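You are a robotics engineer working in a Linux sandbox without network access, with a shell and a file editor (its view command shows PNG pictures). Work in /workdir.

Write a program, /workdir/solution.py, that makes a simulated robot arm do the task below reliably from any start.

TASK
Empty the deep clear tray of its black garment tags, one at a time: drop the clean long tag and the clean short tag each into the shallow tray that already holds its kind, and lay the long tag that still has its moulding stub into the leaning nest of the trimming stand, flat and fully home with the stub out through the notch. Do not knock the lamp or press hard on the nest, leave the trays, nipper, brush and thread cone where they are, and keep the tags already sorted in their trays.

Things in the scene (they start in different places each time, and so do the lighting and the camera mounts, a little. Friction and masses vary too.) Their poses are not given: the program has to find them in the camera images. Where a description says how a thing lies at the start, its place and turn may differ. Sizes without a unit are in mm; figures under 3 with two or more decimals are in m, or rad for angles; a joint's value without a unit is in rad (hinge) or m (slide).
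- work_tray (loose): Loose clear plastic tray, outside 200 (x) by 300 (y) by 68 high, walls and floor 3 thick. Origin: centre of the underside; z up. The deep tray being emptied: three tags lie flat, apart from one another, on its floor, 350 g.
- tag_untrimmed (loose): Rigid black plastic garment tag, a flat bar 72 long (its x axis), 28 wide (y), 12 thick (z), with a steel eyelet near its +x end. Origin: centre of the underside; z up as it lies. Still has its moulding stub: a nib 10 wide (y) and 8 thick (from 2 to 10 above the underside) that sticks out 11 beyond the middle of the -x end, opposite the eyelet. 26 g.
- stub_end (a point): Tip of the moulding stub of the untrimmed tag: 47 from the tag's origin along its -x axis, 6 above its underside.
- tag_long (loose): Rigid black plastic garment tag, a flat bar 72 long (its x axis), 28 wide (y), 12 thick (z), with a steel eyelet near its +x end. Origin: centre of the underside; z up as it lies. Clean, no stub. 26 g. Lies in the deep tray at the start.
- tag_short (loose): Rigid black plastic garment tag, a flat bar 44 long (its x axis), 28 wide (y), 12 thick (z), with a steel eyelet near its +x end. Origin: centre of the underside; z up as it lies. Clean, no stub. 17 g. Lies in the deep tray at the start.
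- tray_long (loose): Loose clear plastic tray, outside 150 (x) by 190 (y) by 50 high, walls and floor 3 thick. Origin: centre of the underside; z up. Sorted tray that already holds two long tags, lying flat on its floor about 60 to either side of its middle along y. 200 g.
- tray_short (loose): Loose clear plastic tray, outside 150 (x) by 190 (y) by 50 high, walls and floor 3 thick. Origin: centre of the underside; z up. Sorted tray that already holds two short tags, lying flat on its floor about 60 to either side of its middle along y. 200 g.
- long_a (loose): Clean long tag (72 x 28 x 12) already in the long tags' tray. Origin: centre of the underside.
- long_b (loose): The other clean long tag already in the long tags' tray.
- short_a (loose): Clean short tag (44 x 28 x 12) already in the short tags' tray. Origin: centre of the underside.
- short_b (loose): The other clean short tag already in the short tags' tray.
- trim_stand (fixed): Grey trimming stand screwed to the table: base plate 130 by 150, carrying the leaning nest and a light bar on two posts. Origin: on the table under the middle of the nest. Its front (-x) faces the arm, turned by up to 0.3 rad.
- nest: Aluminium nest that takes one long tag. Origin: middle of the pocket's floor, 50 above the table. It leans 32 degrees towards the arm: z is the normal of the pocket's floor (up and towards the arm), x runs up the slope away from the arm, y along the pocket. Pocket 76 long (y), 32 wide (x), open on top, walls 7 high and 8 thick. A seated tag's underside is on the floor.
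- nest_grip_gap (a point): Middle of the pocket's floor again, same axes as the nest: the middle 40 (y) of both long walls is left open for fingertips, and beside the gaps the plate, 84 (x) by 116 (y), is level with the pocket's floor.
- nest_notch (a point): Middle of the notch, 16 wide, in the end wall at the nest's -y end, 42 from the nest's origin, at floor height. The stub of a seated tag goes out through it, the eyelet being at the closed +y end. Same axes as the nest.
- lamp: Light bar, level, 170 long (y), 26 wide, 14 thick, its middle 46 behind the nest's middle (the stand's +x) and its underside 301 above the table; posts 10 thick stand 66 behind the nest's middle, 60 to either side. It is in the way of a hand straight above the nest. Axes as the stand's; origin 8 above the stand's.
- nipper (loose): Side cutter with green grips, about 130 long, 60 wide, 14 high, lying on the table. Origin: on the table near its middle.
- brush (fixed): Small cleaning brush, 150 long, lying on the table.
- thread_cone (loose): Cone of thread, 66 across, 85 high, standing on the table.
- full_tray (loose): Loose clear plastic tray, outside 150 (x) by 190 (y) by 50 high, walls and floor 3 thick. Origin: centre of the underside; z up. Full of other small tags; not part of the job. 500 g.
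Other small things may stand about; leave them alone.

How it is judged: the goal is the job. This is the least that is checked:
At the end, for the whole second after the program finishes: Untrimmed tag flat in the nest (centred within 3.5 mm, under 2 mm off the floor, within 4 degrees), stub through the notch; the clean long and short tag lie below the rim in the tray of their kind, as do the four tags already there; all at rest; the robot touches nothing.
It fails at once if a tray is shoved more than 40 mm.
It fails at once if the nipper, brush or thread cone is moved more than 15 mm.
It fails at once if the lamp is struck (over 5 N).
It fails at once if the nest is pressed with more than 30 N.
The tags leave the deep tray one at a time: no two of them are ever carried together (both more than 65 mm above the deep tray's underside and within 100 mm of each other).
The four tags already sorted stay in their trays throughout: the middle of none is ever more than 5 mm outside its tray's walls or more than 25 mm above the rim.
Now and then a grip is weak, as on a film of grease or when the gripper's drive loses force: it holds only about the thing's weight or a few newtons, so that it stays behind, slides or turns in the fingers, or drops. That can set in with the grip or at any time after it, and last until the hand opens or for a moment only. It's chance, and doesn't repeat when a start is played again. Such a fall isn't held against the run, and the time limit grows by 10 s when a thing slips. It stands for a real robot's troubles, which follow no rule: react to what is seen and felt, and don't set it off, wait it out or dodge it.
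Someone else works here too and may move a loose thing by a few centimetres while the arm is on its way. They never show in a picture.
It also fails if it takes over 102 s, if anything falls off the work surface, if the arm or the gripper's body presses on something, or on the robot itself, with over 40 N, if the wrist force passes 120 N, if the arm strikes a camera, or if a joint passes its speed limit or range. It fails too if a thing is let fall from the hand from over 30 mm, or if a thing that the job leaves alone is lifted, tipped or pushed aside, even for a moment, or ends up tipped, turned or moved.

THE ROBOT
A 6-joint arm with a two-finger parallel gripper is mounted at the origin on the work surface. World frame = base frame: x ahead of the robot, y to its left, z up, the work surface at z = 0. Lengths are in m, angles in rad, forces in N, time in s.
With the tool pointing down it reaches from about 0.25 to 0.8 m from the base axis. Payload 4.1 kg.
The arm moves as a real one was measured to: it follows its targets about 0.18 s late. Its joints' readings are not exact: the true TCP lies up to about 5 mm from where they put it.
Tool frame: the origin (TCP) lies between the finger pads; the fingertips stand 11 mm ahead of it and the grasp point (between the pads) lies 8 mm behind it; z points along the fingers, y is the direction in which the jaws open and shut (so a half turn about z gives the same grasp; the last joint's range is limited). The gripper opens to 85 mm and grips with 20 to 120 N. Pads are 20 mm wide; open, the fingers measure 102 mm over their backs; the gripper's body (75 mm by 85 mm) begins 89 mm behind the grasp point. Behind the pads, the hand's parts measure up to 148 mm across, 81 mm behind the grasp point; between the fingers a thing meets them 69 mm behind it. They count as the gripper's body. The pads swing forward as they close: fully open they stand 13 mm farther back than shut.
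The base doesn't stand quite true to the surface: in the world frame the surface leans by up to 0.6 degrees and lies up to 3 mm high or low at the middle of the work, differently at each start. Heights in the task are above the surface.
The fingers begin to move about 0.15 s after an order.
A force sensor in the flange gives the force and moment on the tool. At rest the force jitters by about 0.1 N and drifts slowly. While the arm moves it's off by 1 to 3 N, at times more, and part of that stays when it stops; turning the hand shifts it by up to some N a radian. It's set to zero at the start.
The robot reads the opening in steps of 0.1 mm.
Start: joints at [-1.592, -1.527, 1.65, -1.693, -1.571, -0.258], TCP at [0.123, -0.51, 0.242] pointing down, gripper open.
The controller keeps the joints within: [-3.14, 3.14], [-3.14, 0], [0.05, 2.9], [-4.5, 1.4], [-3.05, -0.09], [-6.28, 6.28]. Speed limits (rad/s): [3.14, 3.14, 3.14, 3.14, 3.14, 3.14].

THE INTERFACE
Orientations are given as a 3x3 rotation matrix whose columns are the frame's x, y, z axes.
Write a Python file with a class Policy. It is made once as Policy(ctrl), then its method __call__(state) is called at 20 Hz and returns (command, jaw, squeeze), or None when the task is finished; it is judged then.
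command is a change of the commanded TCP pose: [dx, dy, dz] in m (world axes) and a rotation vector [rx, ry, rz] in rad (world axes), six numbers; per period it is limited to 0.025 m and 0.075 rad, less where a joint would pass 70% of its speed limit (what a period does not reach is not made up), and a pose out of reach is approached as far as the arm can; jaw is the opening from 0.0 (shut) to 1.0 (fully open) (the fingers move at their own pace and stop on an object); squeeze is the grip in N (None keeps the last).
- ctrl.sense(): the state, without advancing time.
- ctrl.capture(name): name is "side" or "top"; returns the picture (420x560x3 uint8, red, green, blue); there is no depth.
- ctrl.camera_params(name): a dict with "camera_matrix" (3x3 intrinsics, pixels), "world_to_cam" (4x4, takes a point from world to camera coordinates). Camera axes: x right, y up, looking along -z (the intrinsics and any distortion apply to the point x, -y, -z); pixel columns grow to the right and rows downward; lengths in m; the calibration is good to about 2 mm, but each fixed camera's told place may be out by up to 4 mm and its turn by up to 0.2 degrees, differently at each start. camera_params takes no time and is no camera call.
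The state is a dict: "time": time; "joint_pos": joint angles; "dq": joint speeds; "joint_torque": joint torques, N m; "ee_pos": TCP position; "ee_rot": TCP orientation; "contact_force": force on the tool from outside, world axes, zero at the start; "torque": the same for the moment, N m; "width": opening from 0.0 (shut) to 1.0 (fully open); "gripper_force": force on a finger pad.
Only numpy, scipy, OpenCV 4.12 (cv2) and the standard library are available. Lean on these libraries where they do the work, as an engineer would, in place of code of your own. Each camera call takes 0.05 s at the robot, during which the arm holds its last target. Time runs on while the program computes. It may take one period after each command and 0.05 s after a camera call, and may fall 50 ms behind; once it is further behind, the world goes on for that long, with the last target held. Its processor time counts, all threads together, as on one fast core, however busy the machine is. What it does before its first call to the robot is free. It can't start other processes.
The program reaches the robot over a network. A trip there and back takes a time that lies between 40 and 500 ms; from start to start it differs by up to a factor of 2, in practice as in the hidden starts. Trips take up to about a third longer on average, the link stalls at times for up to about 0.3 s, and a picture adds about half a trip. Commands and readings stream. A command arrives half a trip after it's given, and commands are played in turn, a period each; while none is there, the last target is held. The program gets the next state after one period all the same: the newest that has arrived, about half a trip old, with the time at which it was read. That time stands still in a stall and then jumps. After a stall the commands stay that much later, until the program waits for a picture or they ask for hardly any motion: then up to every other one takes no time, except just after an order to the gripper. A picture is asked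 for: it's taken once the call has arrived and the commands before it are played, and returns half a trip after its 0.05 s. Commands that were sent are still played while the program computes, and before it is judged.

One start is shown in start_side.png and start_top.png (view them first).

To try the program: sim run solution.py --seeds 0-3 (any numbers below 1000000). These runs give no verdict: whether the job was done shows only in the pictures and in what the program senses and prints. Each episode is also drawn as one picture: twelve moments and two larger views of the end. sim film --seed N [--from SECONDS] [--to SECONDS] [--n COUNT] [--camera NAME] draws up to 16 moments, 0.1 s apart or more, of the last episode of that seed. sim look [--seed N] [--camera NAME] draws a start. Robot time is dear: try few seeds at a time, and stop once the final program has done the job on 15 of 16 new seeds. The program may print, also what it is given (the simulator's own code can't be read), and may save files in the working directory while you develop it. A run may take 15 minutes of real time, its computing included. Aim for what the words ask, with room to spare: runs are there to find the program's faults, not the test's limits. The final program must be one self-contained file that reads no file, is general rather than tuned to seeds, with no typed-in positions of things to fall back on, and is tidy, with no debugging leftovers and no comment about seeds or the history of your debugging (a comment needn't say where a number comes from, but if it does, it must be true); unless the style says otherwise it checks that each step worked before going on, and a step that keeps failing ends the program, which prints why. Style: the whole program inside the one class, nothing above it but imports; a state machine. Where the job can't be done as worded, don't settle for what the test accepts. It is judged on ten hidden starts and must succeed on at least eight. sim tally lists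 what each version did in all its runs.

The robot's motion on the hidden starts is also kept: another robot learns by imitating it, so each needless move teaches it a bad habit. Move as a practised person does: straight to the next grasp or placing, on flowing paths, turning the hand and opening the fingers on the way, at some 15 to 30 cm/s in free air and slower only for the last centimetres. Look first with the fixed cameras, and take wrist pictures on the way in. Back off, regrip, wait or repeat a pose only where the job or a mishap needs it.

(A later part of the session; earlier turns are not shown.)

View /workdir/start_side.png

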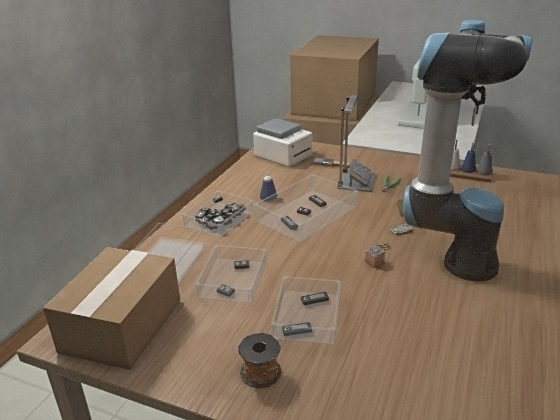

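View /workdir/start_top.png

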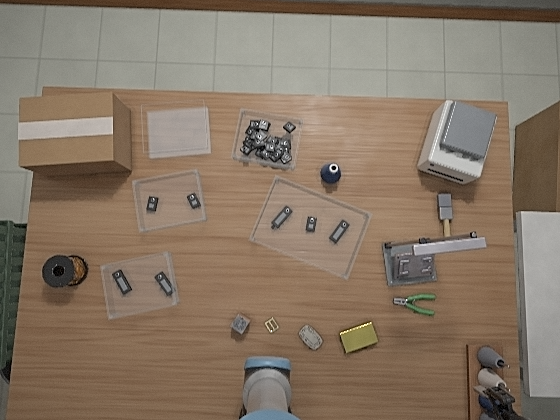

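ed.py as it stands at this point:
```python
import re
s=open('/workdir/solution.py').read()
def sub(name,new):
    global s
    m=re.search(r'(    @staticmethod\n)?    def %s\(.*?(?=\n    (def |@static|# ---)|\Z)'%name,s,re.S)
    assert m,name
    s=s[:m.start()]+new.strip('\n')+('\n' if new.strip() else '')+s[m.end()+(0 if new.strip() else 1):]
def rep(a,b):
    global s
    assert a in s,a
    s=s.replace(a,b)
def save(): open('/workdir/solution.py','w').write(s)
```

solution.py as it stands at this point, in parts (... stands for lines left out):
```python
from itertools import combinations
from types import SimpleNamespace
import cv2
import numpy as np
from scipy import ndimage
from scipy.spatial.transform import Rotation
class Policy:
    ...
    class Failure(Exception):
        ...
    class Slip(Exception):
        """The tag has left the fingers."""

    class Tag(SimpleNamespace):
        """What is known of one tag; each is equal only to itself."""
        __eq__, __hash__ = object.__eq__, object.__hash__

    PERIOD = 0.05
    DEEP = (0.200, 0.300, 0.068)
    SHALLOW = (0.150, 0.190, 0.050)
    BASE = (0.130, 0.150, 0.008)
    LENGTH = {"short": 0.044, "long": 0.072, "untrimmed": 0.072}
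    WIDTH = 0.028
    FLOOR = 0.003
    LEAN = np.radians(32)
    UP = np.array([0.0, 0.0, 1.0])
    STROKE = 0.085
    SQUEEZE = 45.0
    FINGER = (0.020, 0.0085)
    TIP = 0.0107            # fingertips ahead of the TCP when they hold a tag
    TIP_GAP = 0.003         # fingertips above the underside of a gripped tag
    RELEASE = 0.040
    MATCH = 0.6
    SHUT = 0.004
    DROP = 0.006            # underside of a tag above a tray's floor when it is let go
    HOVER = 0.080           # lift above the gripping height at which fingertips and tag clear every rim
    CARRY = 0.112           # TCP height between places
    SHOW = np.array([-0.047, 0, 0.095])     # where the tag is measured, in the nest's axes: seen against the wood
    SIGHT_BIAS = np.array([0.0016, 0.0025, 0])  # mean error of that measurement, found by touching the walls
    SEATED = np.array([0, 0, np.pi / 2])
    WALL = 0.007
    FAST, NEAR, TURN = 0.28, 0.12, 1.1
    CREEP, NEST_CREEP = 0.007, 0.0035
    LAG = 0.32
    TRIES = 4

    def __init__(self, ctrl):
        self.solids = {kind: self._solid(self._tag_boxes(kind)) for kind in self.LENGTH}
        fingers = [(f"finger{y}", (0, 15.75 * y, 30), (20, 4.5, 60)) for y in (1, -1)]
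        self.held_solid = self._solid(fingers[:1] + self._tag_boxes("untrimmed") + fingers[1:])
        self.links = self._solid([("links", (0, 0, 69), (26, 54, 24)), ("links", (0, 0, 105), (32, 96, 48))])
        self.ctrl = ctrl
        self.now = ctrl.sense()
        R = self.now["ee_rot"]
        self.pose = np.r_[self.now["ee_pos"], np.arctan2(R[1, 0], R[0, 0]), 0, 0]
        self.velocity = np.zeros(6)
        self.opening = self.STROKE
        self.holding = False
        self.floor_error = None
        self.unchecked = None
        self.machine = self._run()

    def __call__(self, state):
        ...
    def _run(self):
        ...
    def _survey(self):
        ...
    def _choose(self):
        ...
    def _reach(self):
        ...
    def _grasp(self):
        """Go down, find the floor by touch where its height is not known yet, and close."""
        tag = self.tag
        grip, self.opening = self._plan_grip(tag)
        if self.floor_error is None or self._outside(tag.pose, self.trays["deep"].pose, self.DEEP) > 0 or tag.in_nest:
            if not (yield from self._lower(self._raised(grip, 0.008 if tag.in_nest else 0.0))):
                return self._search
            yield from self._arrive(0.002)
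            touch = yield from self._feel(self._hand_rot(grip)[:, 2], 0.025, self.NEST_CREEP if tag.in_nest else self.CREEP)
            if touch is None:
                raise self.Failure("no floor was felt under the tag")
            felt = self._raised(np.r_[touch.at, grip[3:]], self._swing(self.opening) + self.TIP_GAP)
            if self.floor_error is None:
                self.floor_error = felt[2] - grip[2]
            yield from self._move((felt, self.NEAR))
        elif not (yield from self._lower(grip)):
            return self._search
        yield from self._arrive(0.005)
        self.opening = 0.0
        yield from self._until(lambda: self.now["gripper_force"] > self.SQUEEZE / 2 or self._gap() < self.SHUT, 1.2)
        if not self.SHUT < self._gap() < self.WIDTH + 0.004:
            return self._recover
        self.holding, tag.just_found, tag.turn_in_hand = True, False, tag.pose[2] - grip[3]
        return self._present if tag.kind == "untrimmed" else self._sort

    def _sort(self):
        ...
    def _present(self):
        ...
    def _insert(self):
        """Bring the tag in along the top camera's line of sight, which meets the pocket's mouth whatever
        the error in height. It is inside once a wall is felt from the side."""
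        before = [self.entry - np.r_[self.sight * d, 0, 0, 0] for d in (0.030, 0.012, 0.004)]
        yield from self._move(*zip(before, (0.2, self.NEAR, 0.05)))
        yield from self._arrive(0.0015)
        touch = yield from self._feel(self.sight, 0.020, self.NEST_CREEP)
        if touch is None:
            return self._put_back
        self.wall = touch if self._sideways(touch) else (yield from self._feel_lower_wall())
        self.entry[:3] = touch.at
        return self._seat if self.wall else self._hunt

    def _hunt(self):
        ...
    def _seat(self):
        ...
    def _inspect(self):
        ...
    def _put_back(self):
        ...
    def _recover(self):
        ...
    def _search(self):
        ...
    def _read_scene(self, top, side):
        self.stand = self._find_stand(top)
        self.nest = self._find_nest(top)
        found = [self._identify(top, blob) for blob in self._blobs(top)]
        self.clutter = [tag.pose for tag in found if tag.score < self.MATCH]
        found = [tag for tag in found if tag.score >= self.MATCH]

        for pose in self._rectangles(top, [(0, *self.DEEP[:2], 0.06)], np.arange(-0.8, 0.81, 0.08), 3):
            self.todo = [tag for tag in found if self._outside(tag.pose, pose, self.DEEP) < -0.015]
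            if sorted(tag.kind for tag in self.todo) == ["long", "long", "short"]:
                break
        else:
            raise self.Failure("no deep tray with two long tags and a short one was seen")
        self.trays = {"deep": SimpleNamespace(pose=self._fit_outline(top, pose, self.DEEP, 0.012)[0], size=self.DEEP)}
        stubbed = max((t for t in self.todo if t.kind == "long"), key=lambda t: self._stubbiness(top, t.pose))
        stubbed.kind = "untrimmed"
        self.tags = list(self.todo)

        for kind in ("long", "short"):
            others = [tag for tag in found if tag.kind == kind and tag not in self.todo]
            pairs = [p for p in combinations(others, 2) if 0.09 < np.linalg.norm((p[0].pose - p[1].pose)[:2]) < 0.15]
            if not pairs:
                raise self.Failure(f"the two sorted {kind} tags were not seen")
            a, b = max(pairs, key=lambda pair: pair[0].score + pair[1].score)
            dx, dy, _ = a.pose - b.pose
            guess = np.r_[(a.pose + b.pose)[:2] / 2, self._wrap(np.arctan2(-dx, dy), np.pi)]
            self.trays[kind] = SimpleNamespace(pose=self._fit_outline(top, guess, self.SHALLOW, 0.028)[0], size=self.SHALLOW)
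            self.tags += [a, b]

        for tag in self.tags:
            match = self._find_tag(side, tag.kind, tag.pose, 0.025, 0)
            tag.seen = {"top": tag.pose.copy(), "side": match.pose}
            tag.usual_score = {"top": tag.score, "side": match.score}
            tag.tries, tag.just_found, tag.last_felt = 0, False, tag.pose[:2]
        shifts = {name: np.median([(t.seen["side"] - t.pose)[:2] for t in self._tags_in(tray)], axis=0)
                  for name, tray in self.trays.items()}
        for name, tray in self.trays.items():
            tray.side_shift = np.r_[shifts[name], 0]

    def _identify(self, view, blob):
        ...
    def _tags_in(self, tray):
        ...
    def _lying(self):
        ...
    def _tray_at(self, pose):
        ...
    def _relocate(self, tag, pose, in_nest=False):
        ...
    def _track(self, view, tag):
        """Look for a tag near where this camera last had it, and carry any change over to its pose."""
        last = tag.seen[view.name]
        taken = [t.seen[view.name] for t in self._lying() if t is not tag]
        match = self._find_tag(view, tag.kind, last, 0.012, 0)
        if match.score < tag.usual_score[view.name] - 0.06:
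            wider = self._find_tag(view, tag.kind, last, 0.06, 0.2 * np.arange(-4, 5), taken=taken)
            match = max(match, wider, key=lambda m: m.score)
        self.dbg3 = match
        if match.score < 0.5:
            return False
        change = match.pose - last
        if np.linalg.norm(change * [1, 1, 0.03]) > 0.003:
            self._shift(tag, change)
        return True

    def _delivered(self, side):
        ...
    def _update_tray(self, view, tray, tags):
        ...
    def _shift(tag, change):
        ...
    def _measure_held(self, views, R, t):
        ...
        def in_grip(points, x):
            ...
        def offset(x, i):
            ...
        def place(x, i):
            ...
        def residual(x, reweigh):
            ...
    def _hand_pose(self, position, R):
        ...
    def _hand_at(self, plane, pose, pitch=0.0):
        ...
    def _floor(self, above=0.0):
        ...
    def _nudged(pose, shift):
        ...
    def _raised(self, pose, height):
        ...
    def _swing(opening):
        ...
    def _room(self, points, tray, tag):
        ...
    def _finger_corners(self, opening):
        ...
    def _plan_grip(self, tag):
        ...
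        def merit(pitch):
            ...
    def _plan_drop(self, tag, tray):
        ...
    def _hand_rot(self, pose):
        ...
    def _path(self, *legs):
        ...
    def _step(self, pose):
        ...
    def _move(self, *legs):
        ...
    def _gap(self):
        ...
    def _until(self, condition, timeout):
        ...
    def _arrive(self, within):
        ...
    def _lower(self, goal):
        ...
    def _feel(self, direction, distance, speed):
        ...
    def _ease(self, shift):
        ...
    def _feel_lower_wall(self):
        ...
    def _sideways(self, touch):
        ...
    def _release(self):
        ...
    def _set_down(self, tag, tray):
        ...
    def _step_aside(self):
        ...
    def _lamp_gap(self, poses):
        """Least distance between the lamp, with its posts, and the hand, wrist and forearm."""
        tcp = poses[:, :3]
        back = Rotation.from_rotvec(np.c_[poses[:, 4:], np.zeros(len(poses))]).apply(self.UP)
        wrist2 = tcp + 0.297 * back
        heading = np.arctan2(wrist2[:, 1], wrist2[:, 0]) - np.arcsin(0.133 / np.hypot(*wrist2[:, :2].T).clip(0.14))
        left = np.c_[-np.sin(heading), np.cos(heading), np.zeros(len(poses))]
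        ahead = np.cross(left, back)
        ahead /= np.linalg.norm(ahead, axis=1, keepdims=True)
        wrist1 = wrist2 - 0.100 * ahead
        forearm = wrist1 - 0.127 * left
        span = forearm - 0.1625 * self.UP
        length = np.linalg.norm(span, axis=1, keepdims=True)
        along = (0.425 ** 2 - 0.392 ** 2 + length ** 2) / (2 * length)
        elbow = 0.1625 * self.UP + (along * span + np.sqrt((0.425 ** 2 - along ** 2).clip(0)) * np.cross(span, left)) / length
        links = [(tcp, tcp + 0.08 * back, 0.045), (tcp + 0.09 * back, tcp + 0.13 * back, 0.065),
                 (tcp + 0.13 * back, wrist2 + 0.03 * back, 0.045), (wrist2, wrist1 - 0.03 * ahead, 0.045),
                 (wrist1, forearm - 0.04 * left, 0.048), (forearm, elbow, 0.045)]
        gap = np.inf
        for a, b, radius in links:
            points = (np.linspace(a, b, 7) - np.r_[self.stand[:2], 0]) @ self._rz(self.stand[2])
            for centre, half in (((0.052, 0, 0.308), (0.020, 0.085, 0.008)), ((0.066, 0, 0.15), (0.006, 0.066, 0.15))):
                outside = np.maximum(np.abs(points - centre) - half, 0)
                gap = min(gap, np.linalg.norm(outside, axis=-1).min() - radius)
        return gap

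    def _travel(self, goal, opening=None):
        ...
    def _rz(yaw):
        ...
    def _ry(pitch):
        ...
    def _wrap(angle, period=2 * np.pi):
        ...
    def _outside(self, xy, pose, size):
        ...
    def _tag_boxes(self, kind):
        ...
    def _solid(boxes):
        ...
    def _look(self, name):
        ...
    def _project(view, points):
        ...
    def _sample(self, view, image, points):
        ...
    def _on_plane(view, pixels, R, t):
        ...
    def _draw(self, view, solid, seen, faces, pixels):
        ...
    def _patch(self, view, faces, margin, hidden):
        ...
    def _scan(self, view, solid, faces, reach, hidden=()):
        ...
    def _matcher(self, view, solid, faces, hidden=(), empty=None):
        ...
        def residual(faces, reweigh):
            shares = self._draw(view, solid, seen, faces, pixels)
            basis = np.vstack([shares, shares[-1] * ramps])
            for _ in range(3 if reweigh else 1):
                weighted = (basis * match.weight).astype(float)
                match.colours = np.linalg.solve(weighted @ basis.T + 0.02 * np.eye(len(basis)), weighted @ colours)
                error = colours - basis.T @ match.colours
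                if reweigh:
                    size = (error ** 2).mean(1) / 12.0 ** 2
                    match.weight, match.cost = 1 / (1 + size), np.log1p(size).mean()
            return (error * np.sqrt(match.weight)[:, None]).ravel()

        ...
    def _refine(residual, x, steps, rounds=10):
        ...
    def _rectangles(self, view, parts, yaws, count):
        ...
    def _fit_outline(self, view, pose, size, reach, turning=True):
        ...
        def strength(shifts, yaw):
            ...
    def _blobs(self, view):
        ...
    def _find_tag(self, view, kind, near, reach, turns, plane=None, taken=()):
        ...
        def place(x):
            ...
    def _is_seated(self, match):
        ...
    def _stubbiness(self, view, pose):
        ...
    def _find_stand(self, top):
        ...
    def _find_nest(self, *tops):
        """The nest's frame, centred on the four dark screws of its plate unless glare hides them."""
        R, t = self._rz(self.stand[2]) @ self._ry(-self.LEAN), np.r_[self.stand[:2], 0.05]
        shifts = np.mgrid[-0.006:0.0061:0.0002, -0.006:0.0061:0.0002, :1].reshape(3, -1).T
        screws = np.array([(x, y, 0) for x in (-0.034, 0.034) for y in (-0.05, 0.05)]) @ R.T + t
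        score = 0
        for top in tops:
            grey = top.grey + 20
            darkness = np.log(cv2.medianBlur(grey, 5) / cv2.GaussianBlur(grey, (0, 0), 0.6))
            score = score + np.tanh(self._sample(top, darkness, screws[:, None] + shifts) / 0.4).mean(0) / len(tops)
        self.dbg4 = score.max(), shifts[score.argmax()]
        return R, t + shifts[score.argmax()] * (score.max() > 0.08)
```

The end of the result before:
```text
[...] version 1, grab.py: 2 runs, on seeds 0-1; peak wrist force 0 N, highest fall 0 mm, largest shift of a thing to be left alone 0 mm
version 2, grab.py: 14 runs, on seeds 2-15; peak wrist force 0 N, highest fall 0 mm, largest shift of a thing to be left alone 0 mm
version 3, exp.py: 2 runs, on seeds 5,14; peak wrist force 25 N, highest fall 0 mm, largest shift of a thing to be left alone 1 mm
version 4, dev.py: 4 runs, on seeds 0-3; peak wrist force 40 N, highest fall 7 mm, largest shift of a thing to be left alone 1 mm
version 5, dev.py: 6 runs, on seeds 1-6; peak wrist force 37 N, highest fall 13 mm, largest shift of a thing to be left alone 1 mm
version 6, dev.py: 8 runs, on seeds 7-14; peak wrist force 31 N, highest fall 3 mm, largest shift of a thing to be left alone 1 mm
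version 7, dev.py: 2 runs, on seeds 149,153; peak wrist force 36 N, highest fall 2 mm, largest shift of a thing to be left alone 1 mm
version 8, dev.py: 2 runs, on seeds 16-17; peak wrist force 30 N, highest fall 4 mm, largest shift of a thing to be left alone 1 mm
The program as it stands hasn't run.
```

```bash
cd /workdir && export OMP_NUM_THREADS=1 OPENBLAS_NUM_THREADS=1; cat off.py; cat > pk2.py <<'E'
import pickle,glob,os,numpy as np
np.set_printoptions(precision=1,suppress=True,linewidth=200)
from scipy.spatial.transform import Rotation as Ro
for f in sorted(glob.glob('runs/*.pk'),key=os.path.getmtime):
    d=pickle.load(open(f,'rb'));L=d['log']
    if np.isscalar(d['stand']): continue
    R=Ro.from_euler('ZY',[d['stand'][2],-np.radians(32)]).as_matrix()
    out=[]
    for nm in('_insert','_hunt','_seat'):
        I=[i for i,l in enumerate(L) if l[3]==nm]
        if not I: continue
        I=I+[I[-1]+k for k in range(1,3) if I[-1]+k<len(L)]
        F=np.array([L[i][2]['contact_force'] for i in I]);D=(F-np.median(F,0))@R;j=np.linalg.norm(D,axis=1).argmax()
        out.append('%s %.1fs %s rise %.1f'%(nm,len(I)*.05,D[j],np.diff(np.linalg.norm(D,axis=1)).max()))
    print(f[5:-3],out)
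E
python3 pk2.py
```

```text
from lib import *
from solution import *
import time
np.set_printoptions(precision=1,suppress=True,linewidth=200)
class F2:
    def __init__(s,d): s.d=d;s.cur=None
    def sense(s): return s.d['log'][0][2]
    def capture(s,n): return s.cur['img']
    def camera_params(s,n): return s.cur['p']
def setup(f,scene=False,cls=Policy):
    d=pickle.load(open(f'runs/{f}.pk' if '/' not in f else f,'rb'));c=F2(d);V=cls(c)
    def look(p): c.cur=p;return V._look(p['name'])
    V.empty={p['name']:look(p) for p in d['pics'][:2]};V.stand=d['stand'];V.nest=V._rz(V.stand[2])@V._ry(-V.LEAN),np.r_[V.stand[:2],.05]
    if scene: V._read_scene(V.empty['top'],V.empty['side'])
    return d,V,look
def show(V,vv,solid,faces,c,r=20,f=5,**kw):
    seen,px=V._patch(vv,faces,3,kw.get('hidden',()));m=V._matcher(vv,solid,faces,**kw);e=m.residual(faces,True).reshape(-1,3)[:len(m.weight)]/np.sqrt(m.weight)[:,None]
    cols,rows=px[:2].astype(int);mod=vv.img*0;mod[rows,cols]=vv.img[rows,cols]-e;er=vv.img*0;er[rows,cols]=128+2*e
    c=V._project(vv,c).astype(int)
    return np.hstack([cv2.resize(np.clip(a[c[1]-r:c[1]+r,c[0]-r:c[0]+r],0,255).astype(np.uint8),None,fx=f,fy=f,interpolation=cv2.INTER_NEAREST) for a in(vv.img*1.3,mod*1.3,er)])
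46554090 []
55952420 ['_insert 20.7s [-3.1  0.9 15.1] rise 2.2']
59512331 ['_insert 18.4s [-1.2  0.2 19.2] rise 3.6']
53063423 ['_insert 20.7s [-5.4  0.   0.5] rise 1.9']
59522331 ['_insert 3.8s [5.2 1.  0.8] rise 1.0', '_seat 8.2s [-1.7  1.7 16.1] rise 4.4']
62962671 ['_insert 5.0s [-3.8  3.1 19.6] rise 10.8', '_seat 8.0s [-7.7  3.7 28.8] rise 11.9']
55952417 ['_insert 5.3s [0.8 2.  8.5] rise 1.7', '_hunt 2.9s [ 3.8 -0.1 -0.6] rise 1.1', '_seat 9.2s [-3.8  2.7 25.9] rise 6.4']
46534091 ['_insert 4.8s [0.4 1.7 9.7] rise 3.5', '_hunt 6.5s [-1.6  3.9 19.9] rise 6.4', '_seat 9.0s [-1.2  4.1 20.4] rise 7.6']
53802516 ['_insert 4.0s [4.4 0.4 0.8] rise 1.1', '_seat 8.4s [-1.2  0.2  9.2] rise 2.3']
51943099 ['_insert 4.0s [1.1 1.7 7.9] rise 1.7', '_hunt 4.7s [-0.9  1.3  7.3] rise 1.9', '_seat 8.1s [-1.   1.7  9.8] rise 2.5']
49763037 ['_insert 3.7s [5.3 0.7 0.3] rise 1.3', '_seat 8.5s [-2.4  4.1 22.6] rise 8.2']
42404490 ['_insert 3.7s [4.3 0.6 0.8] rise 0.7', '_seat 9.0s [-1.3  3.7 15.5] rise 4.9']
56603515 ['_insert 3.8s [4.9 2.1 0.8] rise 0.8', '_seat 7.9s [-2.9  5.9 18.9] rise 6.3']
66452204 ['_insert 6.8s [7.4 1.  3.7] rise 1.0', '_seat 7.9s [-3.3  1.8 17.5] rise 7.3']
47663450 ['_insert 3.1s [4.5 0.8 0.7] rise 1.3', '_seat 8.8s [-5.6 10.2 30.9] rise 10.3']
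42163663 ['_insert 3.6s [5.7 0.7 0.6] rise 0.9', '_seat 9.1s [-3.4 11.1 31.2] rise 10.6']
64052580 ['_insert 4.2s [4.3 0.5 4.5] rise 0.7', '_seat 7.6s [-3.1  1.8 14.4] rise 7.7']
54633024 ['_insert 4.0s [7.9 2.3 2.1] rise 0.8', '_seat 8.0s [-6.8  5.7 30.3] rise 9.6']
46532849 ['_insert 4.1s [ 2.9 -0.1  0.5] rise 0.6', '_seat 3.9s [-0.4  0.6  7.8] rise 1.7']
46134008 ['_insert 4.3s [3.1 0.2 0.5] rise 0.8', '_seat 3.8s [-0.3  2.  11. ] rise 4.3']
55213464 ['_insert 5.3s [3.  0.  0.4] rise 1.1', '_seat 8.5s [-2.   1.1 12.3] rise 4.6']
46312998 ['_insert 3.3s [1.1 2.9 1. ] rise 0.7', '_seat 8.8s [-8.   1.7 31. ] rise 9.2']
```

```bash
cd /workdir && export OMP_NUM_THREADS=1 OPENBLAS_NUM_THREADS=1; sed -i 's/from solution import \*/from solution import *\nimport pickle/' off.py; cat > pk3.py <<'E'
import pickle,sys,numpy as np
np.set_printoptions(precision=2,suppress=True,linewidth=200)
from scipy.spatial.transform import Rotation as Ro
for f in sys.argv[1:]:
    d=pickle.load(open(f'runs/{f}.pk','rb'));L=d['log']
    R=Ro.from_euler('ZY',[d['stand'][2],-np.radians(32)]).as_matrix()
    I=[i for i,l in enumerate(L) if l[3] in('_insert','_hunt','_seat')]
    F=np.array([l[2]['contact_force'] for l in L]);D=(F-np.median(F[I],0))@R;i=I[np.linalg.norm(D[I],axis=1).argmax()];print(f)
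    for j in range(i-12,i+8):
        p,o,s,nm=L[j];print(nm,round(s['time'],2),(p[:3]-L[i][2]['ee_pos'])@R*1e3,(s['ee_pos']-L[i][2]['ee_pos'])@R*1000,D[j],round(s['width']*85,1),round(s['gripper_force']))
E
python3 pk3.py 46312998 42163663 46532849
```

```text
46312998
_seat 29.63 [-0.09  0.02  0.58] [-0.13  0.03  1.7 ] [-0.17 -0.5   0.22] 23.9 45
_seat 29.68 [-0.09  0.02  0.4 ] [-0.16  0.03  1.51] [-0.31 -0.22  0.21] 23.9 45
_seat 29.73 [-0.09  0.02  0.24] [-0.11  0.04  1.36] [ 0.1  -0.2  -0.12] 23.9 45
_seat 29.78 [-0.09  0.02  0.07] [-0.11  0.02  1.19] [-0.31 -0.12  0.12] 23.9 45
_seat 29.83 [-0.09  0.02 -0.1 ] [-0.14  0.02  1.01] [-0.7   0.06  0.39] 23.9 45
_seat 29.88 [-0.09  0.02 -0.27] [-0.13  0.01  0.85] [-0.43  0.12  0.2 ] 23.9 45
_seat 29.93 [-0.09  0.02 -0.42] [-0.09 -0.01  0.7 ] [-0.08 -0.77  0.32] 23.9 45
_seat 29.98 [-0.09  0.02 -0.6 ] [-0.11  0.02  0.51] [ 0.08 -0.5   1.07] 23.9 46
_seat 30.03 [-0.09  0.02 -0.75] [-0.08 -0.01  0.37] [-0.28 -0.49  1.49] 23.9 46
_seat 30.08 [-0.1  -0.01  0.61] [-0.1  -0.01  0.21] [-1.56 -0.39  8.16] 23.9 46
_seat 30.13 [-0.1  -0.01  0.65] [-0.04 -0.05  0.14] [-4.14  0.5  17.03] 23.9 47
_seat 30.18 [-0.1  -0.01  0.8 ] [-0.   -0.05  0.08] [-6.1   0.78 24.28] 23.9 47
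_seat 30.23 [-0.1  -0.01  1.06] [0. 0. 0.] [-7.99  1.63 31.  ] 23.9 48
_seat 30.28 [-0.1  -0.01  1.36] [ 0.01 -0.06  0.06] [-7.03  1.68 24.8 ] 23.9 48
_seat 30.33 [-0.1  -0.01  1.61] [-0.06 -0.08  0.21] [-2.06  0.12  7.52] 23.9 46
_seat 30.38 [-0.1  -0.01  1.76] [-0.01 -0.09  0.37] [-0.69 -0.45  1.5 ] 23.9 46
_seat 30.43 [-0.1  -0.01  1.81] [-0.06 -0.03  0.53] [-0.31 -0.42  0.79] 23.9 45
_seat 30.48 [-0.1  -0.01  1.81] [-0.11 -0.02  0.72] [-0.53 -0.47  0.24] 23.9 45
_seat 30.53 [-0.1  -0.01  1.81] [-0.13 -0.03  0.97] [-0.51 -0.02  0.31] 23.9 45
_seat 30.58 [-0.1  -0.01  1.81] [-0.14  0.01  1.19] [-0.1  -0.66  0.15] 23.9 45
42163663
_seat 30.99 [-0.22  0.48  0.46] [-0.26  0.52  2.16] [ 0.13 -0.12 -0.1 ] 24.2 46
_seat 31.04 [-0.22  0.48  0.19] [-0.29  0.53  1.89] [ 0.53 -0.33  0.  ] 24.2 46
_seat 31.09 [-0.22  0.48 -0.07] [-0.29  0.52  1.63] [ 0.18  0.06 -0.11] 24.2 46
_seat 31.14 [-0.22  0.48 -0.33] [-0.3   0.53  1.37] [0.39 0.06 0.29] 24.2 46
_seat 31.19 [-0.22  0.48 -0.56] [-0.28  0.53  1.14] [ 0.09 -0.04  0.33] 24.2 46
_seat 31.24 [-0.22  0.48 -0.82] [-0.28  0.52  0.88] [-0.25  0.11  0.04] 24.2 46
_seat 31.29 [-0.22  0.48 -1.05] [-0.28  0.53  0.65] [-0.17 -0.13  0.5 ] 24.2 46
_seat 31.34 [-0.22  0.48 -1.31] [-0.29  0.51  0.39] [-0.14 -0.18  0.41] 24.2 46
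_seat 31.39 [-0.24  0.44  0.22] [-0.24  0.44  0.22] [-0.96  1.24  7.71] 24.2 47
_seat 31.44 [-0.24  0.44  0.26] [-0.14  0.23  0.17] [-1.11  2.34 11.62] 24.2 47
_seat 31.49 [-0.24  0.44  0.41] [-0.05  0.06  0.09] [-1.64  5.12 18.58] 24.2 48
_seat 31.54 [-0.24  0.44  0.67] [-0.03  0.03  0.01] [-2.98  9.37 28.27] 24.2 48
_seat 31.59 [-0.24  0.44  0.97] [0. 0. 0.] [-3.43 11.19 31.1 ] 24.2 49
_seat 31.64 [-0.24  0.44  1.23] [-0.1   0.    0.12] [-1.88  5.14 16.44] 24.2 47
_seat 31.69 [-0.24  0.44  1.38] [-0.09  0.06  0.24] [-0.73  0.81  7.18] 24.2 47
_seat 31.74 [-0.24  0.44  1.42] [-0.11  0.14  0.32] [ 0.26 -0.32  1.97] 24.2 46
_seat 31.79 [-0.24  0.44  1.42] [-0.23  0.32  0.36] [ 0.23 -0.28  0.7 ] 24.2 46
_seat 31.84 [-0.24  0.44  1.42] [-0.26  0.44  0.51] [ 0.26  0.07 -0.35] 24.2 46
_seat 31.89 [-0.24  0.44  1.42] [-0.27  0.47  0.73] [ 0.3  -0.07 -0.33] 24.2 46
_seat 31.94 [-0.24  0.44  1.42] [-0.3   0.48  0.95] [ 0.31 -0.22 -0.16] 24.2 46
46532849
_seat 33.95 [-0.12  0.21  0.53] [-0.15  0.21  1.65] [ 0.18 -0.12  0.04] 24.5 46
_seat 34.0 [-0.12  0.21  0.37] [-0.14  0.23  1.49] [ 0.11 -0.26 -0.08] 24.5 46
_seat 34.05 [-0.12  0.21  0.22] [-0.15  0.22  1.34] [-0.22 -0.24  0.31] 24.5 46
_seat 34.1 [-0.12  0.21  0.06] [-0.15  0.22  1.18] [0.14 0.6  0.05] 24.5 46
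_seat 34.15 [-0.12  0.21 -0.11] [-0.16  0.21  1.01] [-0.13 -0.19  0.22] 24.5 46
_seat 34.2 [-0.12  0.21 -0.28] [-0.17  0.23  0.84] [ 0.03 -0.21  0.31] 24.5 46
_seat 34.25 [-0.12  0.21 -0.43] [-0.15  0.25  0.69] [0.16 0.21 0.36] 24.5 46
_seat 34.3 [-0.12  0.21 -0.57] [-0.16  0.21  0.55] [-0.53 -0.01  1.2 ] 24.5 46
_seat 34.35 [-0.14  0.19  0.82] [-0.14  0.19  0.42] [-0.41  0.01  2.67] 24.5 46
_seat 34.4 [-0.14  0.19  0.82] [-0.13  0.16  0.29] [-0.75  0.41  3.76] 24.5 46
_seat 34.45 [-0.14  0.19  0.82] [-0.1   0.13  0.17] [-0.65  0.47  4.89] 24.5 46
_seat 34.5 [-0.14  0.19  0.82] [-0.06  0.07  0.07] [-0.6   0.47  6.57] 24.5 46
_seat 34.55 [-0.14  0.19  0.82] [0. 0. 0.] [-0.39  0.63  7.84] 24.5 47
_seat 34.6 [-0.14  0.19  0.82] [-0.07  0.    0.17] [-0.46  0.11  4.97] 24.5 46
_seat 34.65 [-0.14  0.19  0.82] [-0.07  0.03  0.4 ] [-0.14 -0.46  2.36] 24.5 46
_seat 34.7 [-0.14  0.19  0.82] [-0.08  0.09  0.57] [-0.19 -0.32  0.01] 25.9 28
_seat 34.75 [-0.14  0.19  0.82] [-0.16  0.17  0.65] [-0.06 -0.11  0.48] 32.9 0
_seat 34.8 [-0.14  0.19  1.04] [-0.1   0.15  0.75] [-0.05 -0.    0.26] 39.3 0
_seat 34.85 [-0.14  0.19  2.01] [-0.17  0.2   0.76] [-0.48  0.11  0.26] 40.0 0
_seat 34.9 [-0.14  0.19  4.26] [-0.14  0.21  0.8 ] [ 0.35  0.06 -0.06] 40.0 0
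```

```bash
cd /workdir && cat > e1.py <<'E'
from ed import *
import ed
a=ed.s.index('    PERIOD = 0.05'); b=ed.s.index('    def __init__(self, ctrl)')
ed.s=ed.s[:a]+'''    # The things
    DEEP = (0.200, 0.300, 0.068)
    SHALLOW = (0.150, 0.190, 0.050)
    BASE = (0.130, 0.150, 0.008)            # the stand's base plate
    FLOOR = 0.003                           # thickness of a tray's floor
    LENGTH = {"short": 0.044, "long": 0.072, "untrimmed": 0.072}
    WIDTH = 0.028
    LEAN = np.radians(32)
    WALL = 0.007                            # height of the pocket's walls
    SEATED = np.array([0, 0, np.pi / 2])    # pose of a seated tag in the nest's axes
    UP = np.array([0.0, 0.0, 1.0])

    # The gripper
    STROKE = 0.085
    SQUEEZE = 45.0
    FINGER = (0.020, 0.0085)                # width and thickness
    TIP = 0.0107                            # fingertips ahead of the TCP when they hold a tag
    TIP_GAP = 0.003                         # fingertips above the underside of a gripped tag
    RELEASE = 0.040                         # opening that lets a tag go
    SHUT = 0.004                            # opening below which the fingers are empty

    # The motion
    PERIOD = 0.05
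    FAST, NEAR, TURN = 0.28, 0.12, 1.1      # m/s in free air, m/s near things, rad/s
    CREEP = 0.007                           # m/s when feeling for a tray's floor or for a side wall
    NEST_CREEP = 0.0017                     # m/s when feeling towards the nest, which is very stiff
    LAG = 0.32                              # s from a command to the reading that shows it
    DROP = 0.010                            # underside of a tag above a tray's floor when it is let go
    HOVER = 0.080                           # lift from the gripping height that clears every rim
    CARRY = 0.112                           # TCP height between places
    TRIES = 4

    # The pictures
    MATCH = 0.6                             # least score of a tag in the survey
    SHOW = np.array([-0.047, 0, 0.095])     # where the held tag is measured, in the nest's axes
    SIGHT_BIAS = np.array([0.0016, 0.0025, 0])  # mean error of that measurement, found by touching the walls

'''+ed.s[b:]
rep("        self.dbg3 = match\n","")
rep("        self.dbg4 = score.max(), shifts[score.argmax()]\n","")
rep("""                    size = (error ** 2).mean(1) / 12.0 ** 2
                    match.weight, match.cost = 1 / (1 + size), np.log1p(size).mean()
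""","""                    match.weight = 1 / (1 + (error ** 2).mean(1) / 12.0 ** 2)
""")
rep("self._feel(self.sight, 0.020, self.NEST_CREEP)","self._feel(self.sight, 0.020, 1.5 * self.NEST_CREEP)")
rep("""            touch = yield from self._feel(self._hand_rot(grip)[:, 2], 0.025, self.NEST_CREEP if tag.in_nest else self.CREEP)
""","""            speed = self.NEST_CREEP if tag.in_nest else self.CREEP
            touch = yield from self._feel(self._hand_rot(grip)[:, 2], 0.025, speed)
""")
rep("""            self.trays[kind] = SimpleNamespace(pose=self._fit_outline(top, guess, self.SHALLOW, 0.028)[0], size=self.SHALLOW)
""","""            pose, _ = self._fit_outline(top, guess, self.SHALLOW, 0.028)
            self.trays[kind] = SimpleNamespace(pose=pose, size=self.SHALLOW)
""")
rep("""        elbow = 0.1625 * self.UP + (along * span + np.sqrt((0.425 ** 2 - along ** 2).clip(0)) * np.cross(span, left)) / length
""","""        across = np.sqrt((0.425 ** 2 - along ** 2).clip(0))
        elbow = 0.1625 * self.UP + (along * span + across * np.cross(span, left)) / length
""")
ed.s=ed.s.rstrip('\n')+'\n'
save()
E
python3 e1.py; awk 'length>120{print FILENAME":"NR": "length}' solution.py; grep -n dbg solution.py; python3 -m pyflakes solution.py 2>&1 | head; cat sc1.py; sim --help; sim run --help
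```

```text
class Policy(Policy):
    def _plan_grip(s,tag):
        g,o=super()._plan_grip(tag)
        if tag.kind=='untrimmed' and not tag.in_nest:
            tag.pitch=-.3;g=s._hand_at(s._floor(),tag.pose,-.3)
        return g,o
usage: sim [-h] {run,look,film,tally} ...

positional arguments:
  {run,look,film,tally}

options:
  -h, --help            show this help message and exit
usage: sim run [-h] [--seeds SEEDS] [--film] program

positional arguments:
  program

options:
  -h, --help     show this help message and exit
  --seeds SEEDS
  --film
```

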